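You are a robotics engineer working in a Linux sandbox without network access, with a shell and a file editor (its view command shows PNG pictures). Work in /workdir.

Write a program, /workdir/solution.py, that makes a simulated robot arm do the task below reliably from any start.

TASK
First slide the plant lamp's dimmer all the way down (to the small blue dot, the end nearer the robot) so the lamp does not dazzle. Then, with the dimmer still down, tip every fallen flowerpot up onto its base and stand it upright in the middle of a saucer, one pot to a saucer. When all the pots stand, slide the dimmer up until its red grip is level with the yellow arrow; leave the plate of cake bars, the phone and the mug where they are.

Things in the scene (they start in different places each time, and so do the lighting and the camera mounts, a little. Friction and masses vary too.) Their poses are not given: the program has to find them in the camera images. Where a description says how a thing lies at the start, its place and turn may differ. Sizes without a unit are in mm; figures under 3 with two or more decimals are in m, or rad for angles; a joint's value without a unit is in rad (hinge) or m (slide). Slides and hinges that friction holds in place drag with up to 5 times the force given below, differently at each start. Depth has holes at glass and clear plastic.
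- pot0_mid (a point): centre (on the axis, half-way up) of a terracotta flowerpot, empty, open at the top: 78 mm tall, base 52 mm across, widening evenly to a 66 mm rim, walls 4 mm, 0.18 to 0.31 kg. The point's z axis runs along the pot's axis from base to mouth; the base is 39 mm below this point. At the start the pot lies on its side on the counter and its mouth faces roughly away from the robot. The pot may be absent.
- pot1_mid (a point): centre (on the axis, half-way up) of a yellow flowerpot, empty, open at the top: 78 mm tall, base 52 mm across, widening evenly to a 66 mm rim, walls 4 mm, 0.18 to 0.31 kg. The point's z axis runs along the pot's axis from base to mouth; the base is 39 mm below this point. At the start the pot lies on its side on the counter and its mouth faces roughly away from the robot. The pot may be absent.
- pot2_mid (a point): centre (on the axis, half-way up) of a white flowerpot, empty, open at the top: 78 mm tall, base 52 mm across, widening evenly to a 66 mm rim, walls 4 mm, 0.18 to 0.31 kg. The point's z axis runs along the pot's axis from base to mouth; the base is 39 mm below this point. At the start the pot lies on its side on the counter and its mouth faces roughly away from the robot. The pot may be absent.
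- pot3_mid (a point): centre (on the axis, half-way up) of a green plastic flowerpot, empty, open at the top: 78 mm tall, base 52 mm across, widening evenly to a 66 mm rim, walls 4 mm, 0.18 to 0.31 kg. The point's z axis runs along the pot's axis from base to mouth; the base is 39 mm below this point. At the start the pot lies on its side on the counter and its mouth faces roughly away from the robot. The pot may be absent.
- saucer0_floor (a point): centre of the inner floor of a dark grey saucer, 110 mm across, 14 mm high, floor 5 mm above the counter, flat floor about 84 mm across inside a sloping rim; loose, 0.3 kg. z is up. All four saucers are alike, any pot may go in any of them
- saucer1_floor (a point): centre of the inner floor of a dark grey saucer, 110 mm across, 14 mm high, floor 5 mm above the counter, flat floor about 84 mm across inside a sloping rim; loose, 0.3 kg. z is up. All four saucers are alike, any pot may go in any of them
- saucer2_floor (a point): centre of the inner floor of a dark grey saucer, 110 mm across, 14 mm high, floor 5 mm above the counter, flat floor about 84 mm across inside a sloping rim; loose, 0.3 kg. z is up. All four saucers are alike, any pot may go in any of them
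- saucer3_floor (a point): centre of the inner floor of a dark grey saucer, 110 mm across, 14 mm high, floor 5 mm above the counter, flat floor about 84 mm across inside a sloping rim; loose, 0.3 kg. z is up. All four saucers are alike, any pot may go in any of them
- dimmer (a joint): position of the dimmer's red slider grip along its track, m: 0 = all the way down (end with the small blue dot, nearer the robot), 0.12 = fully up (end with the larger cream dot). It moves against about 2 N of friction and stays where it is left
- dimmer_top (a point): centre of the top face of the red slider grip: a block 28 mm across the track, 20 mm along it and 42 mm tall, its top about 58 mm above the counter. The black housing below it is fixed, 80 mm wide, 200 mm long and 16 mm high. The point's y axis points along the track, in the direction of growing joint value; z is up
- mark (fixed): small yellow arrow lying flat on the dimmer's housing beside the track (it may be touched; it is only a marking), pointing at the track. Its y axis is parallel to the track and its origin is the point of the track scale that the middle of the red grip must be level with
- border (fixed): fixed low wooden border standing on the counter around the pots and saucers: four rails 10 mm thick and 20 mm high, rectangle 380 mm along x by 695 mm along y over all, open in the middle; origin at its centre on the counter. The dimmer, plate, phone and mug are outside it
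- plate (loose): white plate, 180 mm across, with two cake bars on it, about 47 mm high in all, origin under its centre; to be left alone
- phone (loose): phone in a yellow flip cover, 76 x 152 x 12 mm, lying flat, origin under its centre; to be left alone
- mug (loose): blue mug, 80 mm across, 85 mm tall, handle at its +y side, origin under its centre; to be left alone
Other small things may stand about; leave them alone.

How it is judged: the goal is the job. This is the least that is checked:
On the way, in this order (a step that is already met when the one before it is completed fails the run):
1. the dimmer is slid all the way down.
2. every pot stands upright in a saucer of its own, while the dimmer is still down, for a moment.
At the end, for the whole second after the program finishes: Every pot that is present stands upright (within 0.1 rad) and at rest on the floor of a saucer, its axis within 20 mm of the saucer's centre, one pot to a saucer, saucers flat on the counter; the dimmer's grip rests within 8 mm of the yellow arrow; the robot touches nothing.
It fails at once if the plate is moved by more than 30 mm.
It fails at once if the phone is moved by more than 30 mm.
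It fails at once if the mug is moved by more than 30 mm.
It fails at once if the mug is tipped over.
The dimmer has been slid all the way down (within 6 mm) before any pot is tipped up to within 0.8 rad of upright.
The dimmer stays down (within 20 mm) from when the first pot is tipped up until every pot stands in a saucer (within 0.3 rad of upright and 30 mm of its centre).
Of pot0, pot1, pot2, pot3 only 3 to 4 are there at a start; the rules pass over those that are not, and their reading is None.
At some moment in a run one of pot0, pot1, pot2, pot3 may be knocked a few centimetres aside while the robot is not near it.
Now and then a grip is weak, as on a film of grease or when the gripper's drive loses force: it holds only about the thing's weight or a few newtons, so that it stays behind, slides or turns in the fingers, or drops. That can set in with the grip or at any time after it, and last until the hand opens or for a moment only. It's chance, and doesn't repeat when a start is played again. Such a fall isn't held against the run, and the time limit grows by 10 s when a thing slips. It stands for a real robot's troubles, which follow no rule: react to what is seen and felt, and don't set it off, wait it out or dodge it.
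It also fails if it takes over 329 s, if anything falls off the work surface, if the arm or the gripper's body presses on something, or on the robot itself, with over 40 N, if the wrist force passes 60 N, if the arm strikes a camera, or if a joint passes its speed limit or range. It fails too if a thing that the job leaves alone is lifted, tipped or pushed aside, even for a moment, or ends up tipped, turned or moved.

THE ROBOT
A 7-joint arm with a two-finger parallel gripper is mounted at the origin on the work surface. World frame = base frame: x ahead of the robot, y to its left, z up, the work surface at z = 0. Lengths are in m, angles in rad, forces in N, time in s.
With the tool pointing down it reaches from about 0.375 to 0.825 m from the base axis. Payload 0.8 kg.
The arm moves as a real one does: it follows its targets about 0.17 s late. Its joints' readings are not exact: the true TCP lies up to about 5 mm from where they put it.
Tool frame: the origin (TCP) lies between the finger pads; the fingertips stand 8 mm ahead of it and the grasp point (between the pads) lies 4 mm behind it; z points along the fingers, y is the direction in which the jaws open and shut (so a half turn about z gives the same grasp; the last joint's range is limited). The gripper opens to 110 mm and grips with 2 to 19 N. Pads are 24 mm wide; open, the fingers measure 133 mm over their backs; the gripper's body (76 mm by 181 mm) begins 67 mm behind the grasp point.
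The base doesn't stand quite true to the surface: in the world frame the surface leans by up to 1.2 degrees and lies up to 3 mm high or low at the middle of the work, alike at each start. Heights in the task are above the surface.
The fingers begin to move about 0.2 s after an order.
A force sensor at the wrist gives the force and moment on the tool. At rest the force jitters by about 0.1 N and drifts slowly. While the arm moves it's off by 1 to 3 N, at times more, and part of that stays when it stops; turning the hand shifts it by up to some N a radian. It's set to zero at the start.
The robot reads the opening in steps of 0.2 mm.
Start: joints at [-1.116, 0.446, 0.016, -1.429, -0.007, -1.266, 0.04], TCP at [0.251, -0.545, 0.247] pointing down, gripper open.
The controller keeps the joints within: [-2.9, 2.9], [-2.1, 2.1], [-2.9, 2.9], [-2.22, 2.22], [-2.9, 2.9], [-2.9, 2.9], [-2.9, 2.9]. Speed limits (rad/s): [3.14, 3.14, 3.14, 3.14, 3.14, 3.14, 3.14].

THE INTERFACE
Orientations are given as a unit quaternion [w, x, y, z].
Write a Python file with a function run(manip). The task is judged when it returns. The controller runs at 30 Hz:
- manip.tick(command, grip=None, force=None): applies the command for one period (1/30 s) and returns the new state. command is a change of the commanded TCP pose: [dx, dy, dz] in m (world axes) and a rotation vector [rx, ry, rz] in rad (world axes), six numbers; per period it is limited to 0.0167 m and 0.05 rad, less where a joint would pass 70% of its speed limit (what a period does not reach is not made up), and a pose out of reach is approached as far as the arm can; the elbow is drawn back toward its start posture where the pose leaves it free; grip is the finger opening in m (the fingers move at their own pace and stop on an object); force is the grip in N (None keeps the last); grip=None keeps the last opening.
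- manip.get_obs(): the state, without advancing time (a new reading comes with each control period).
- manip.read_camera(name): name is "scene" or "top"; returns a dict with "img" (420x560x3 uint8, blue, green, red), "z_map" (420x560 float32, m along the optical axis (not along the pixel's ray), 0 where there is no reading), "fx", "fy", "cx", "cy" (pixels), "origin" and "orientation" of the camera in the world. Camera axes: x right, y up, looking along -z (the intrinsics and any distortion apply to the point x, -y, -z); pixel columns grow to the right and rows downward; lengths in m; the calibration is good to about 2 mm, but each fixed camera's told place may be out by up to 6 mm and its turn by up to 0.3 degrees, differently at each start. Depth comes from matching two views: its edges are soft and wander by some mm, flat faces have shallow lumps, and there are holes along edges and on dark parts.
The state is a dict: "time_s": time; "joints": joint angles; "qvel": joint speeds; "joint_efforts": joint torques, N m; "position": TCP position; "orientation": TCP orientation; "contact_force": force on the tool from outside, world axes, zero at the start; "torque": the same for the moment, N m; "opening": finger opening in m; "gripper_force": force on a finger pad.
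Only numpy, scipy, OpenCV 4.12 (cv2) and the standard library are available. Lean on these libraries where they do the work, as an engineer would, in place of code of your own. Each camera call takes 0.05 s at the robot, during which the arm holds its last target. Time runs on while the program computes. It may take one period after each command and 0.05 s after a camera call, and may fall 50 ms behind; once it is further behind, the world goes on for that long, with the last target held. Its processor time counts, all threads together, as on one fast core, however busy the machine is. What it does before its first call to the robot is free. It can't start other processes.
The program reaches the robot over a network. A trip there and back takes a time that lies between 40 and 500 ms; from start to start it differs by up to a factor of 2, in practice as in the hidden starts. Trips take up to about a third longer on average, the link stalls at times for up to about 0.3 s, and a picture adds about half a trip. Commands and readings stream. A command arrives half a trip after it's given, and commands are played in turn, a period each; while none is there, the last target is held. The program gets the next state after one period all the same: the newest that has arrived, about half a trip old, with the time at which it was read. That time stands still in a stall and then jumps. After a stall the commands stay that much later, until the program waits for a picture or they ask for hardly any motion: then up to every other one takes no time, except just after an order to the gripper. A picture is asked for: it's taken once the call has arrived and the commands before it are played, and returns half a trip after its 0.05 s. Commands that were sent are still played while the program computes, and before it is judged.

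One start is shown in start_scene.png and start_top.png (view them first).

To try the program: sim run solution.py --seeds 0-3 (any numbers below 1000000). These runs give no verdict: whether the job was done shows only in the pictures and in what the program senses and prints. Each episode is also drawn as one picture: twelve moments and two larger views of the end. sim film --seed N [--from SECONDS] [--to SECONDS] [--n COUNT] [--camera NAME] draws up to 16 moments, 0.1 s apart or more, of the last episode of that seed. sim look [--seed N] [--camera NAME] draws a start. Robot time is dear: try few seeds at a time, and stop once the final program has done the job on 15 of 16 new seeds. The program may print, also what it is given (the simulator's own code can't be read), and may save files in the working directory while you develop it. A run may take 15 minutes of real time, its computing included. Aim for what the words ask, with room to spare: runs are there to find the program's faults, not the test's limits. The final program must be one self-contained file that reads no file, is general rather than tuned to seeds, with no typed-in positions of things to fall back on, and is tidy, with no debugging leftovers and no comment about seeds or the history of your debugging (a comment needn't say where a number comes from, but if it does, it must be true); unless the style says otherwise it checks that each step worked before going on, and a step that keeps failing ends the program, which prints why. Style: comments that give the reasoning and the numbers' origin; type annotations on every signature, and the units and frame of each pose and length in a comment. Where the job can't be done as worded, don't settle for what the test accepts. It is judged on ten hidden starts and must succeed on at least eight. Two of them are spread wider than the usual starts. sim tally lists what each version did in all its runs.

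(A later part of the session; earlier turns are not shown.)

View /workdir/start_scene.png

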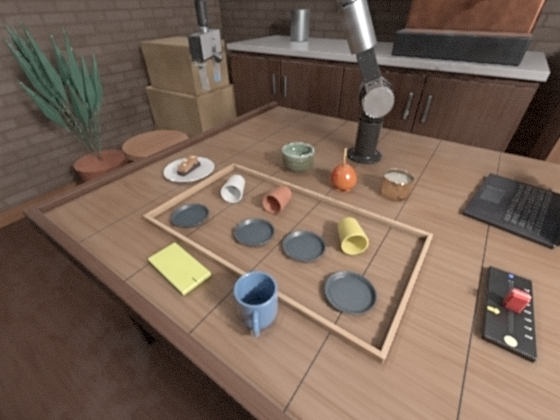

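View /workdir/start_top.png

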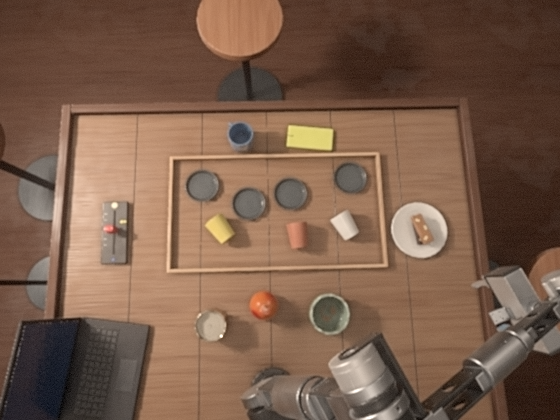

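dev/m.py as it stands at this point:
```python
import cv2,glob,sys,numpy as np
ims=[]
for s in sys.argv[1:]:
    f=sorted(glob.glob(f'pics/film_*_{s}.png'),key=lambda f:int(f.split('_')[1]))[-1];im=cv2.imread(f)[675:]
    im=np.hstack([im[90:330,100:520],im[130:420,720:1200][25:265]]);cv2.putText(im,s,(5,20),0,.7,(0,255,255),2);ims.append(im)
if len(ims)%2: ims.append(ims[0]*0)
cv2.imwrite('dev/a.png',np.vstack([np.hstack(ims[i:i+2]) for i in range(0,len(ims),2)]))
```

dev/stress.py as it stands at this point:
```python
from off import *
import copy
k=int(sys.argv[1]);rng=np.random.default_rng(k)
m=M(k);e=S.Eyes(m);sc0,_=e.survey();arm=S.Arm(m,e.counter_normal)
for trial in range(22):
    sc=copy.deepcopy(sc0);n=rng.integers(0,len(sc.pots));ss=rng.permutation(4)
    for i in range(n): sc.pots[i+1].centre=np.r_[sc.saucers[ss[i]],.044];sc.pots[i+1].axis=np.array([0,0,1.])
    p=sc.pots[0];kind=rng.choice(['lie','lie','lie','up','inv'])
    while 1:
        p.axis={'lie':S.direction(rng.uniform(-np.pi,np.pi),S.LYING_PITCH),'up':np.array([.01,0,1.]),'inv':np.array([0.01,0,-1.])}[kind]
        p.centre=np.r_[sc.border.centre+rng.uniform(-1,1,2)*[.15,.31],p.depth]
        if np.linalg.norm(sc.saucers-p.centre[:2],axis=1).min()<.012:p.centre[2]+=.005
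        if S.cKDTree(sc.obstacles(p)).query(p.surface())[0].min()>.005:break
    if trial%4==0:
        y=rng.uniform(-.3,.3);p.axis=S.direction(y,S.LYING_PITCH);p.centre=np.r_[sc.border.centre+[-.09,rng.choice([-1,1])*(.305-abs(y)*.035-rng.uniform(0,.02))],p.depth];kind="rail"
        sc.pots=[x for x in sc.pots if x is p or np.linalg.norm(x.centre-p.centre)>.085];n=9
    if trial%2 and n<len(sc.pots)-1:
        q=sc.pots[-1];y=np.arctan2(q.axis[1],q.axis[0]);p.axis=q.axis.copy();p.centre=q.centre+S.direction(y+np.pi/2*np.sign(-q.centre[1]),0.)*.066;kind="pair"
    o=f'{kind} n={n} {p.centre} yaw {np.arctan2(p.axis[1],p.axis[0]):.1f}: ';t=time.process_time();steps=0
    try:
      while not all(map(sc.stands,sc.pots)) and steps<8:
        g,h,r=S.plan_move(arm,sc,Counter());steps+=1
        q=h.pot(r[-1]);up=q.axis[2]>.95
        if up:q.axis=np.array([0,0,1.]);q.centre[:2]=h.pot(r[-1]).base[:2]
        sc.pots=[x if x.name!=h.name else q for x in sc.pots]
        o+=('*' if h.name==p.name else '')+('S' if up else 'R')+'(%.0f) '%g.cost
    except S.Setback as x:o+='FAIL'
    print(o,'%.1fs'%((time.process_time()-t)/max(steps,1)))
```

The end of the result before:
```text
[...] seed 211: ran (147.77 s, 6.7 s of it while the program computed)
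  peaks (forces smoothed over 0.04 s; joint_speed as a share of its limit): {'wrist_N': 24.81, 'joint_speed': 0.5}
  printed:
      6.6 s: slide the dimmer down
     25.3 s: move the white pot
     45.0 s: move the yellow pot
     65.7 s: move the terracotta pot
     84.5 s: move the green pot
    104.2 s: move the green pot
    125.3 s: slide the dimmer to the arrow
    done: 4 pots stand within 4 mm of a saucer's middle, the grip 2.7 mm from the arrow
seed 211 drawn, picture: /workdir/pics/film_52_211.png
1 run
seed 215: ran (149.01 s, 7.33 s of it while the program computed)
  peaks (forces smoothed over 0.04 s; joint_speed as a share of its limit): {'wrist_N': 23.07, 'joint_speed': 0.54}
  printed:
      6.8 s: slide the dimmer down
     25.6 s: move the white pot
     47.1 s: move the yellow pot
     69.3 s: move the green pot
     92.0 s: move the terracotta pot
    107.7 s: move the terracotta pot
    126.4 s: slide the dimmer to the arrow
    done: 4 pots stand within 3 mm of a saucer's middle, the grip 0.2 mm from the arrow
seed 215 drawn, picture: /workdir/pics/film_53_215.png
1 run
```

```bash
cd /workdir; sed -i "s/    except S.Setback as x:o+='FAIL'/    except S.Setback as x:\n        o+='FAIL';L=[x for x in sc.pots if not sc.stands(x)];o+=str(L)+' gap %.4f'%(S.cKDTree(L[0].surface()).query(L[-1].surface())[0].min())/" dev/stress.py; OMP_NUM_THREADS=1 python3 dev/stress.py 0 | grep FAIL | sed 's/array//g'
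```

```text
pair n=1 [ 0.513 -0.004  0.028] yaw 0.4: R(3) S(0) FAIL[Pot(name='green', centre=([ 0.513, -0.004,  0.028]), axis=([0.921, 0.383, 0.067])), Pot(name='white', centre=([ 0.477, -0.053,  0.028]), axis=([0.995, 0.079, 0.06 ]))] gap 0.0033 0.4s
pair n=0 [ 0.513 -0.004  0.028] yaw 0.4: S(4) R(3) S(0) FAIL[Pot(name='green', centre=([ 0.513, -0.004,  0.028]), axis=([0.921, 0.383, 0.067])), Pot(name='white', centre=([ 0.477, -0.053,  0.028]), axis=([0.995, 0.079, 0.06 ]))] gap 0.0033 0.6s
pair n=1 [ 0.513 -0.004  0.028] yaw 0.4: R(3) S(0) FAIL[Pot(name='green', centre=([ 0.513, -0.004,  0.028]), axis=([0.921, 0.383, 0.067])), Pot(name='white', centre=([ 0.477, -0.053,  0.028]), axis=([0.995, 0.079, 0.06 ]))] gap 0.0033 0.5s
pair n=0 [ 0.513 -0.004  0.028] yaw 0.4: S(4) R(3) S(0) FAIL[Pot(name='green', centre=([ 0.513, -0.004,  0.028]), axis=([0.921, 0.383, 0.067])), Pot(name='white', centre=([ 0.477, -0.053,  0.028]), axis=([0.995, 0.079, 0.06 ]))] gap 0.0033 0.6s
```

```bash
cd /workdir; awk 'length>110{print FNR": "length}' solution.py; python3 - <<'E'
import ast
t=ast.parse(open('solution.py').read())
print([f.name for f in ast.walk(t) if isinstance(f,ast.FunctionDef) and (f.returns is None or any(a.annotation is None and a.arg!='self' for a in f.args.args))])
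names=[n.id for n in ast.walk(t) if isinstance(n,ast.Name)]
print([n for n in set(names) if n.isupper() and names.count(n)<2])
E
sim run solution.py --seeds 300-307 | grep -v drawn | sed 's/peaks.*: {/{/'
```

```text
[]
[]
seed 300: ran (132.71 s, 6.67 s of it while the program computed)
  {'wrist_N': 23.5, 'joint_speed': 0.49}
  printed:
      6.9 s: slide the dimmer down
     24.9 s: move the yellow pot
     48.1 s: move the terracotta pot
     68.4 s: move the white pot
     89.4 s: move the green pot
    110.8 s: slide the dimmer to the arrow
    done: 4 pots stand within 3 mm of a saucer's middle, the grip 0.5 mm from the arrow
seed 301: ran (104.77 s, 4.35 s of it while the program computed)
  {'wrist_N': 32.63, 'joint_speed': 0.5}
  printed:
      6.4 s: slide the dimmer down
     24.7 s: move the terracotta pot
     46.3 s: move the yellow pot
     65.4 s: move the white pot
     83.8 s: slide the dimmer to the arrow
    done: 3 pots stand within 1 mm of a saucer's middle, the grip 1.2 mm from the arrow
seed 302: ran (125.15 s, 4.58 s of it while the program computed)
  {'wrist_N': 22.18, 'joint_speed': 0.5}
  printed:
      6.5 s: slide the dimmer down
     25.0 s: move the yellow pot
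     47.5 s: move the white pot
     67.0 s: move the terracotta pot
     78.4 s: recover: the terracotta pot is not in the fingers
     84.3 s: move the terracotta pot
    104.5 s: slide the dimmer to the arrow
    done: 3 pots stand within 1 mm of a saucer's middle, the grip 1.6 mm from the arrow
seed 303: ran (107.39 s, 5.17 s of it while the program computed)
  {'wrist_N': 26.21, 'joint_speed': 0.43}
  printed:
      6.8 s: slide the dimmer down
     25.3 s: move the yellow pot
     44.9 s: move the terracotta pot
     66.0 s: move the white pot
     86.3 s: slide the dimmer to the arrow
    done: 3 pots stand within 2 mm of a saucer's middle, the grip 1.2 mm from the arrow
seed 304: ran (107.72 s, 4.53 s of it while the program computed)
  {'wrist_N': 23.06, 'joint_speed': 0.5}
  printed:
      6.6 s: slide the dimmer down
     23.7 s: move the terracotta pot
     45.6 s: move the green pot
     66.5 s: move the yellow pot
     86.3 s: slide the dimmer to the arrow
    done: 3 pots stand within 3 mm of a saucer's middle, the grip 0.5 mm from the arrow
seed 305: ran (127.9 s, 6.58 s of it while the program computed)
  {'wrist_N': 30.43, 'joint_speed': 0.51}
  printed:
      6.6 s: slide the dimmer down
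     24.7 s: move the green pot
     46.9 s: move the white pot
     66.5 s: move the terracotta pot
     86.4 s: move the yellow pot
    106.1 s: slide the dimmer to the arrow
    done: 4 pots stand within 3 mm of a saucer's middle, the grip 0.3 mm from the arrow
seed 306: ran (127.06 s, 5.93 s of it while the program computed)
  {'wrist_N': 28.56, 'joint_speed': 0.5}
  printed:
      6.5 s: slide the dimmer down
     25.1 s: move the terracotta pot
     43.9 s: move the green pot
     65.5 s: move the yellow pot
     85.0 s: move the white pot
    105.3 s: slide the dimmer to the arrow
    done: 4 pots stand within 4 mm of a saucer's middle, the grip 0.5 mm from the arrow
seed 307: ran (108.37 s, 4.19 s of it while the program computed)
  {'wrist_N': 26.7, 'joint_speed': 0.5}
  printed:
      6.5 s: slide the dimmer down
     25.1 s: move the green pot
     46.6 s: move the white pot
     67.0 s: move the terracotta pot
     86.8 s: slide the dimmer to the arrow
    done: 3 pots stand within 3 mm of a saucer's middle, the grip 0.9 mm from the arrow
8 run
```

```bash
cd /workdir; sim run solution.py --seeds 308-315 | grep -v drawn | sed 's/peaks.*: {/{/'; python3 dev/m.py 30{0..7}; cp dev/a.png dev/c.png; python3 dev/m.py 308 309 31{0..5}; sim tally | tail -30
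```

View /workdir/dev/c.png

View /workdir/dev/a.png

```text
seed 308: ran (123.85 s, 5.92 s of it while the program computed)
  {'wrist_N': 21.85, 'joint_speed': 0.49}
  printed:
      6.5 s: slide the dimmer down
     24.4 s: move the terracotta pot
     44.3 s: move the yellow pot
     63.7 s: move the yellow pot
     80.3 s: move the white pot
    101.6 s: slide the dimmer to the arrow
    done: 3 pots stand within 2 mm of a saucer's middle, the grip 2.6 mm from the arrow
seed 309: ran (107.93 s, 5.12 s of it while the program computed)
  {'wrist_N': 18.89, 'joint_speed': 0.5}
  printed:
      6.2 s: slide the dimmer down
     24.9 s: move the yellow pot
     47.2 s: move the terracotta pot
     66.8 s: move the green pot
     85.8 s: slide the dimmer to the arrow
    done: 3 pots stand within 2 mm of a saucer's middle, the grip 2.8 mm from the arrow
seed 310: ran (132.99 s, 7.14 s of it while the program computed)
  {'wrist_N': 22.54, 'joint_speed': 0.51}
  printed:
      6.8 s: slide the dimmer down
     24.2 s: move the green pot
     45.4 s: move the white pot
     66.7 s: move the terracotta pot
     88.0 s: move the yellow pot
    110.8 s: slide the dimmer to the arrow
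    done: 4 pots stand within 3 mm of a saucer's middle, the grip 0.5 mm from the arrow
seed 311: ran (132.38 s, 6.52 s of it while the program computed)
  {'wrist_N': 21.28, 'joint_speed': 0.49}
  printed:
      7.2 s: slide the dimmer down
     24.6 s: move the terracotta pot
     45.9 s: move the green pot
     66.5 s: move the white pot
     88.3 s: move the yellow pot
    110.2 s: slide the dimmer to the arrow
    done: 4 pots stand within 3 mm of a saucer's middle, the grip 1.3 mm from the arrow
seed 312: ran (137.26 s, 6.76 s of it while the program computed)
  {'wrist_N': 24.87, 'joint_speed': 0.48}
  printed:
      7.1 s: slide the dimmer down
     25.5 s: move the white pot
     45.5 s: move the terracotta pot
     67.0 s: move the green pot
     87.1 s: move the yellow pot
    115.0 s: slide the dimmer to the arrow
    done: 4 pots stand within 2 mm of a saucer's middle, the grip 0.4 mm from the arrow
seed 313: ran (124.98 s, 6.77 s of it while the program computed)
  {'wrist_N': 28.21, 'joint_speed': 0.5}
  printed:
      6.5 s: slide the dimmer down
     25.1 s: move the green pot
     44.9 s: move the terracotta pot
     65.5 s: move the green pot
     82.1 s: move the white pot
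    103.1 s: slide the dimmer to the arrow
    done: 3 pots stand within 2 mm of a saucer's middle, the grip 0.4 mm from the arrow
seed 314: ran (149.72 s, 9.33 s of it while the program computed)
  {'wrist_N': 21.04, 'joint_speed': 0.48}
  printed:
      7.5 s: slide the dimmer down
     25.5 s: move the white pot
     46.3 s: move the white pot
     63.8 s: move the terracotta pot
     86.8 s: move the green pot
    107.9 s: move the yellow pot
    127.7 s: slide the dimmer to the arrow
    done: 4 pots stand within 3 mm of a saucer's middle, the grip 0.6 mm from the arrow
seed 315: ran (126.02 s, 7.07 s of it while the program computed)
  {'wrist_N': 24.0, 'joint_speed': 0.5}
  printed:
      6.8 s: slide the dimmer down
     24.3 s: move the green pot
     43.9 s: move the terracotta pot
     64.5 s: move the yellow pot
     84.1 s: move the white pot
    105.2 s: slide the dimmer to the arrow
    done: 4 pots stand within 4 mm of a saucer's middle, the grip 1.0 mm from the arrow
8 run
versions 1-2: 7 runs
version 3, dev/dbg.py: 1 runs, on seeds 1; peak wrist force 11 N, highest fall 0 mm, largest shift of a thing to be left alone 0 mm
version 4, dev/dbg.py: 4 runs, on seeds 2-3; peak wrist force 48 N, highest fall 0 mm, largest shift of a thing to be left alone 0 mm
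version 5, dev/drop.py: 3 runs, on seeds 4-6; peak wrist force 24 N, highest fall 49 mm, largest shift of a thing to be left alone 0 mm
version 6, dev/weak.py: 2 runs, on seeds 6-7; peak wrist force 50 N, highest fall 0 mm, largest shift of a thing to be left alone 0 mm
version 7, dev/odd.py: 2 runs, on seeds 8-9; peak wrist force 27 N, highest fall 54 mm, largest shift of a thing to be left alone 0 mm
version 8, dev/dbg.py: 1 runs, on seeds 6; peak wrist force 32 N, highest fall 0 mm, largest shift of a thing to be left alone 0 mm
version 9, dev/touch.py: 1 runs, on seeds 10; peak wrist force 26 N, highest fall 0 mm, largest shift of a thing to be left alone 0 mm
version 10, solution.py: 6 runs, on seeds 100-105; peak wrist force 28 N, highest fall 0 mm, largest shift of a thing to be left alone 0 mm
version 11, dev/dim.py: 1 runs, on seeds 104; peak wrist force 24 N, highest fall 0 mm, largest shift of a thing to be left alone 0 mm
version 12, solution.py: 16 runs, on seeds 200-215; peak wrist force 37 N, highest fall 0 mm, largest shift of a thing to be left alone 0 mm
version 13, dev/cap.py: 7 runs, on seeds 104,200,207-208,211,213,215; peak wrist force 0 N, highest fall 0 mm, largest shift of a thing to be left alone 0 mm
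version 14, solution.py as it stands: 18 runs, on seeds 211,215,300-315; peak wrist force 33 N, highest fall 1 mm, largest shift of a thing to be left alone 0 mm
```

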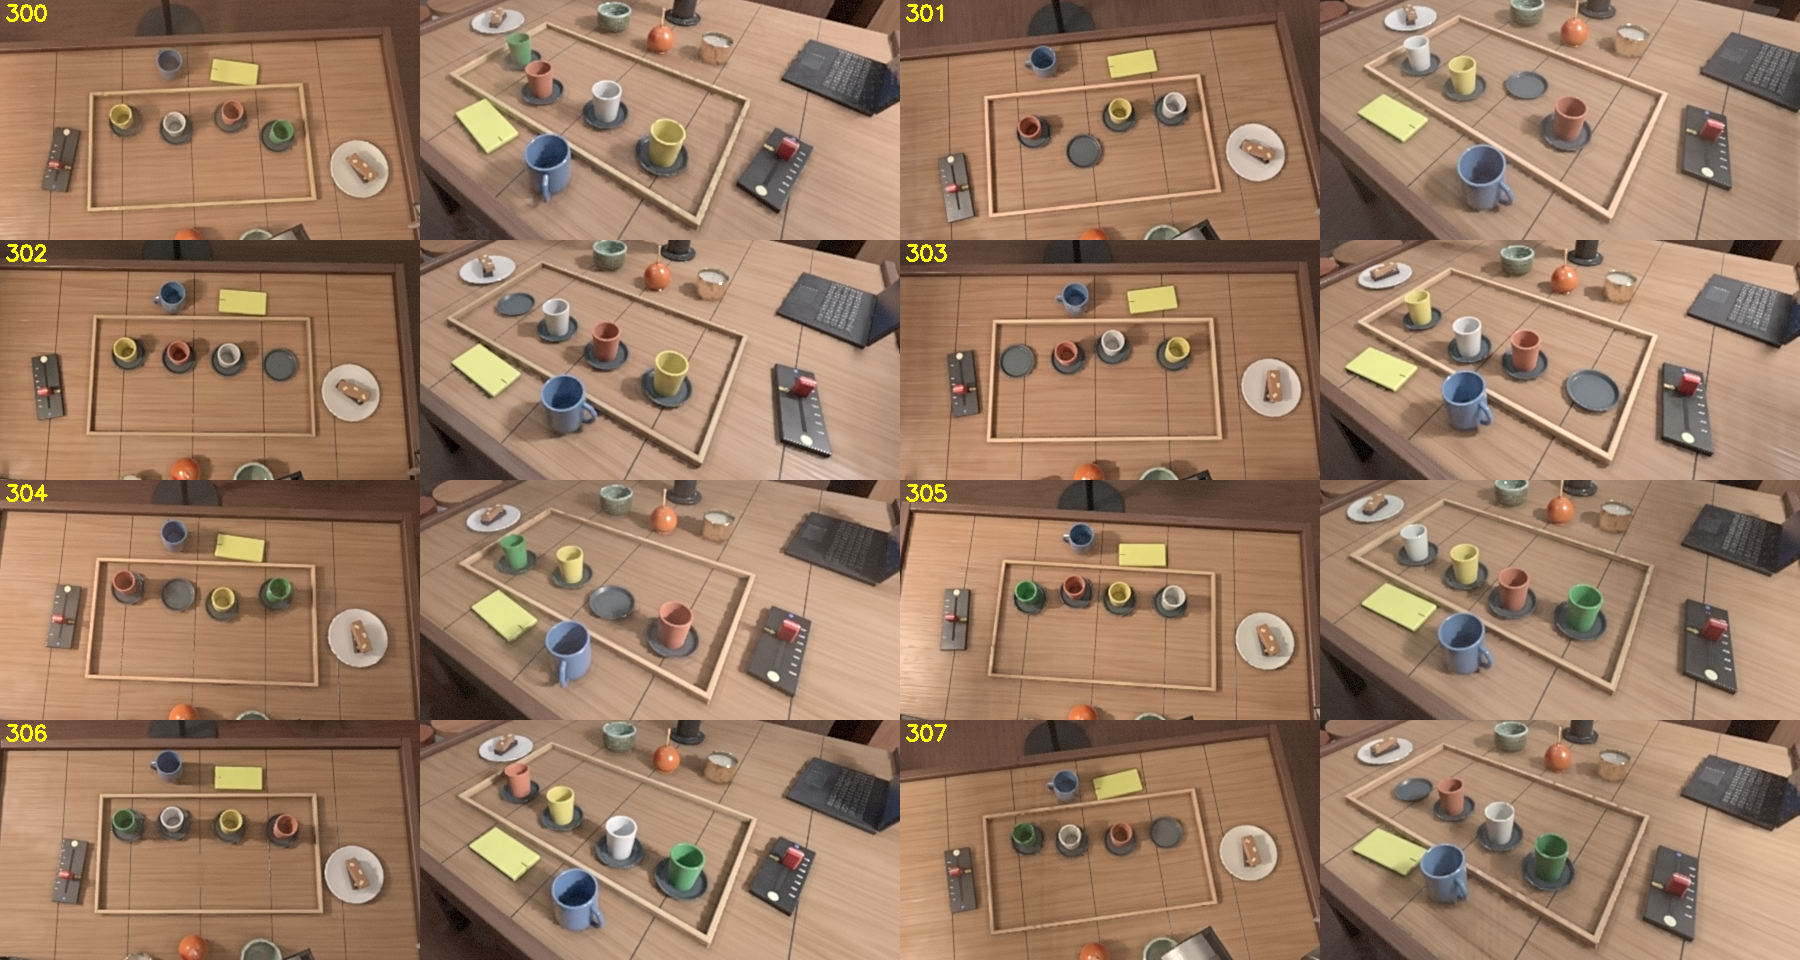

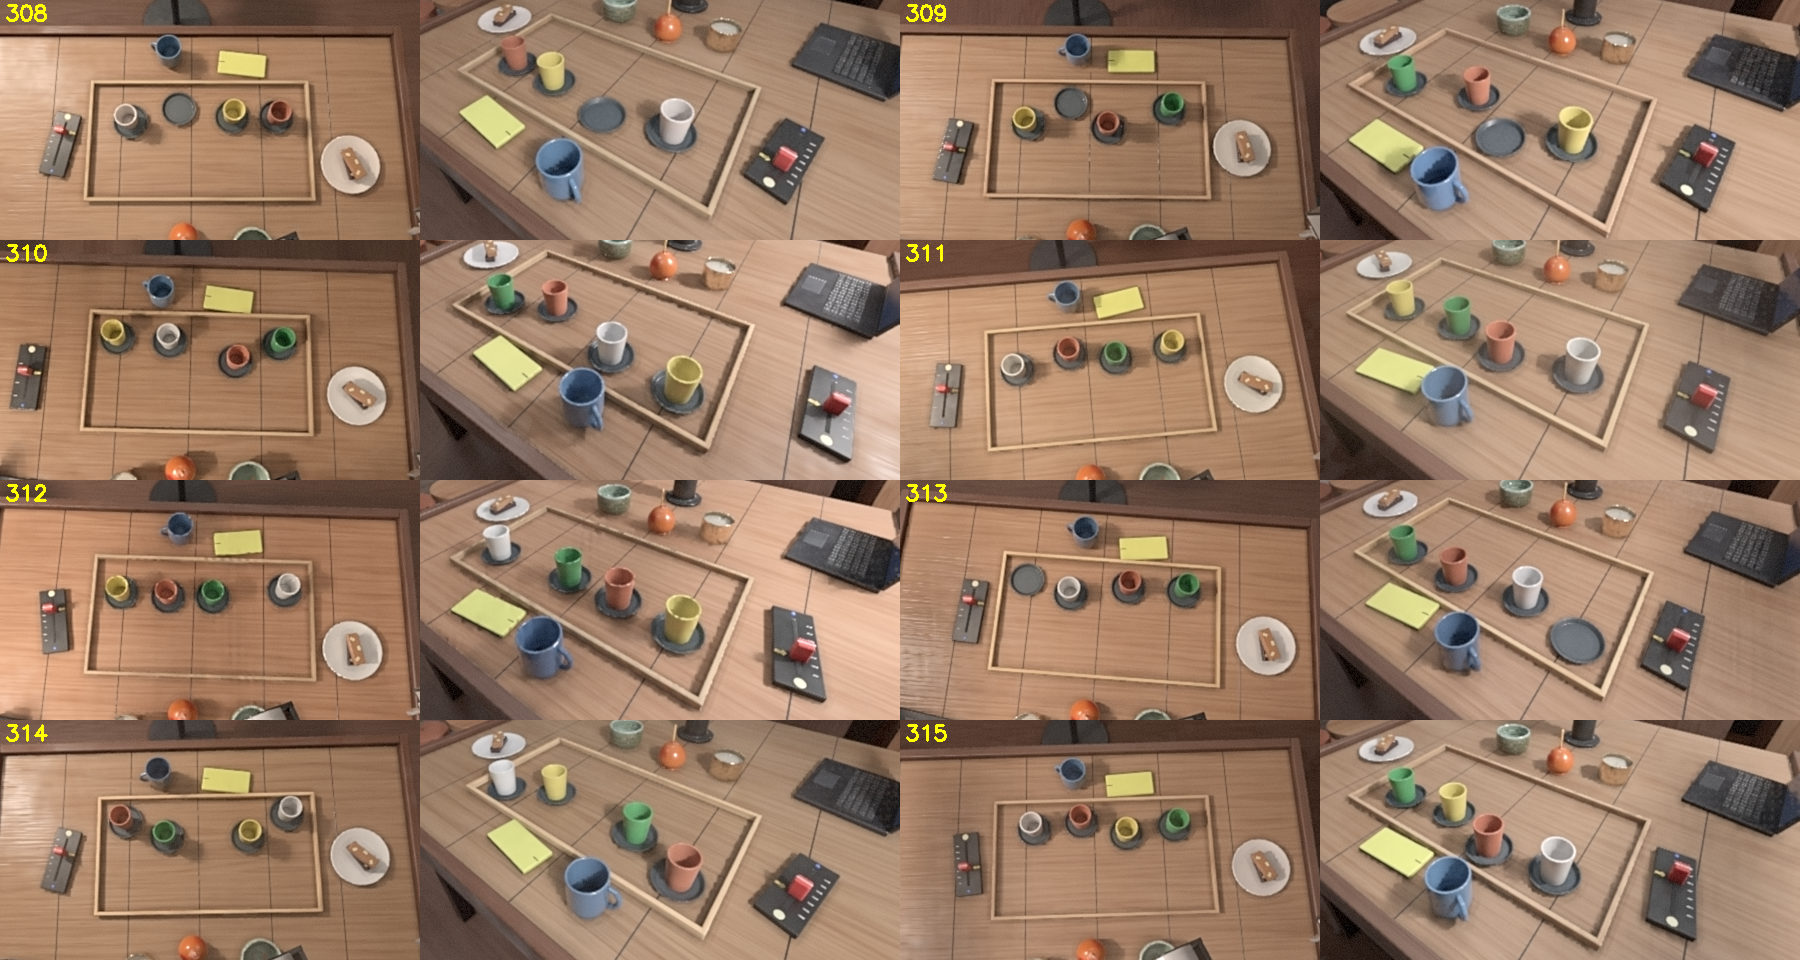

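```bash
cd /workdir; sim film --seed 308 --from 44 --to 63.5 --n 2 --camera top; sim film --seed 313 --from 44.5 --to 65 --n 2 --camera top; sim film --seed 314 --from 25 --to 46 --n 2 --camera top; python3 - <<'E'
import cv2,glob,numpy as np
ims=[cv2.imread(sorted(glob.glob(f'pics/part_*_{s}.png'))[-1]) for s in(308,313,314)]
cv2.imwrite('dev/b.png',np.vstack(ims))
E
rm -rf data __pycache__; ls
```

View /workdir/dev/b.png

```text
picture: /workdir/pics/part_7_308.png
picture: /workdir/pics/part_8_313.png
picture: /workdir/pics/part_9_314.png
dev
pics
solution.py
start_scene.png
start_top.png
```

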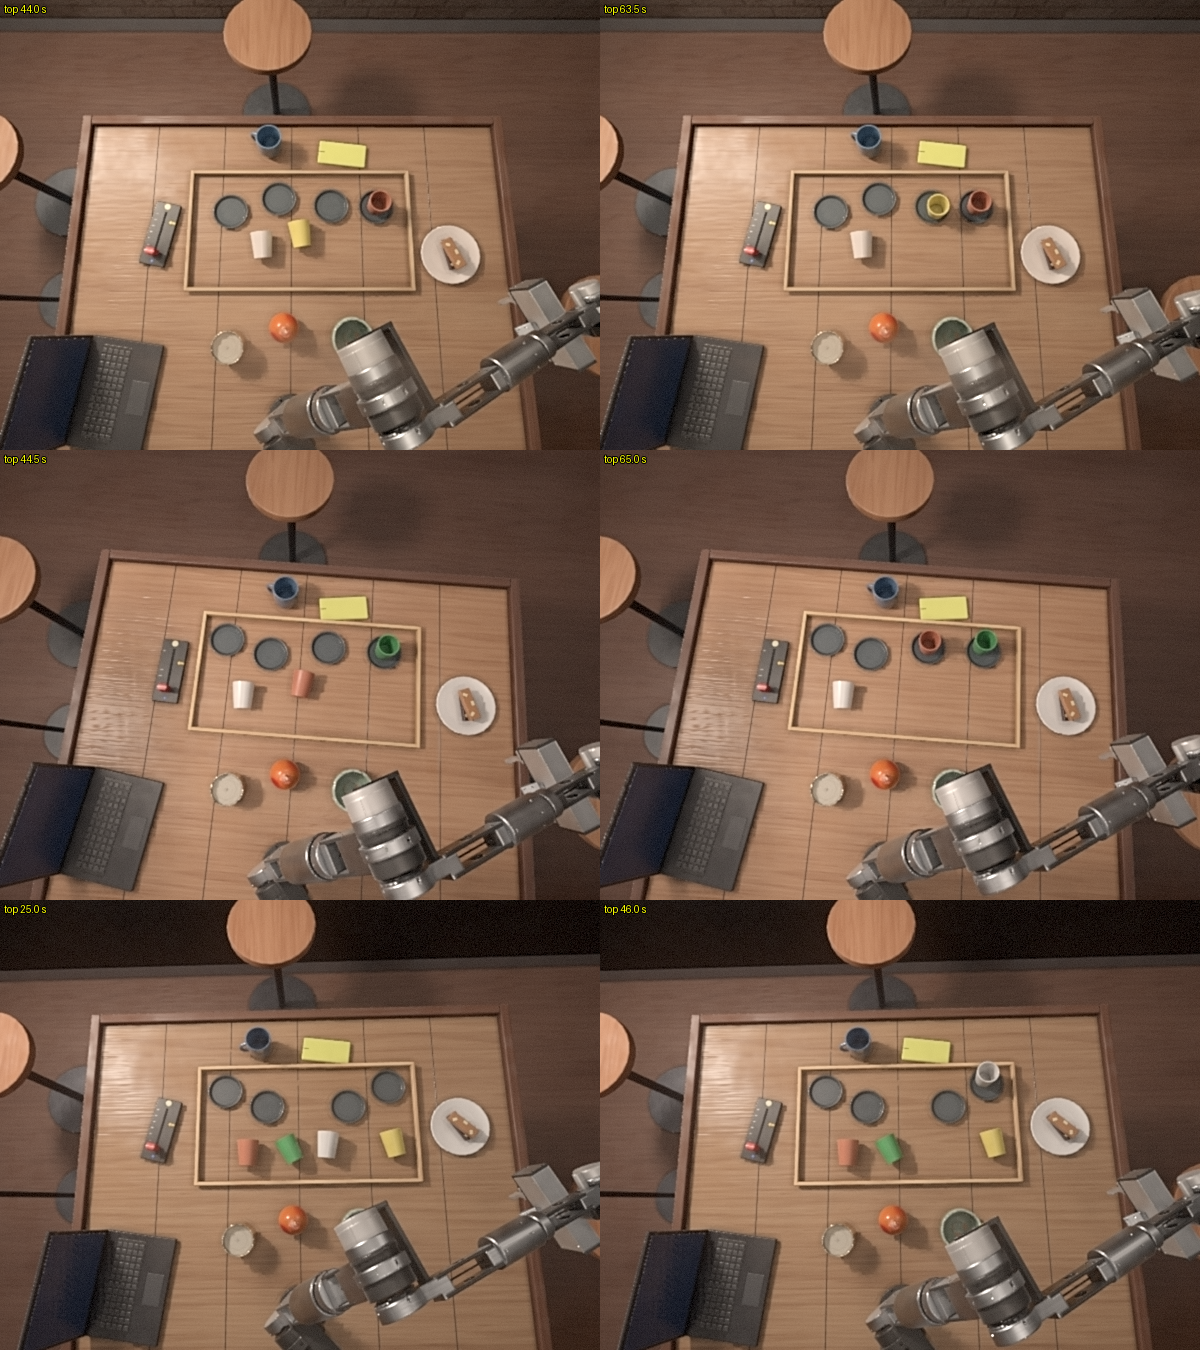

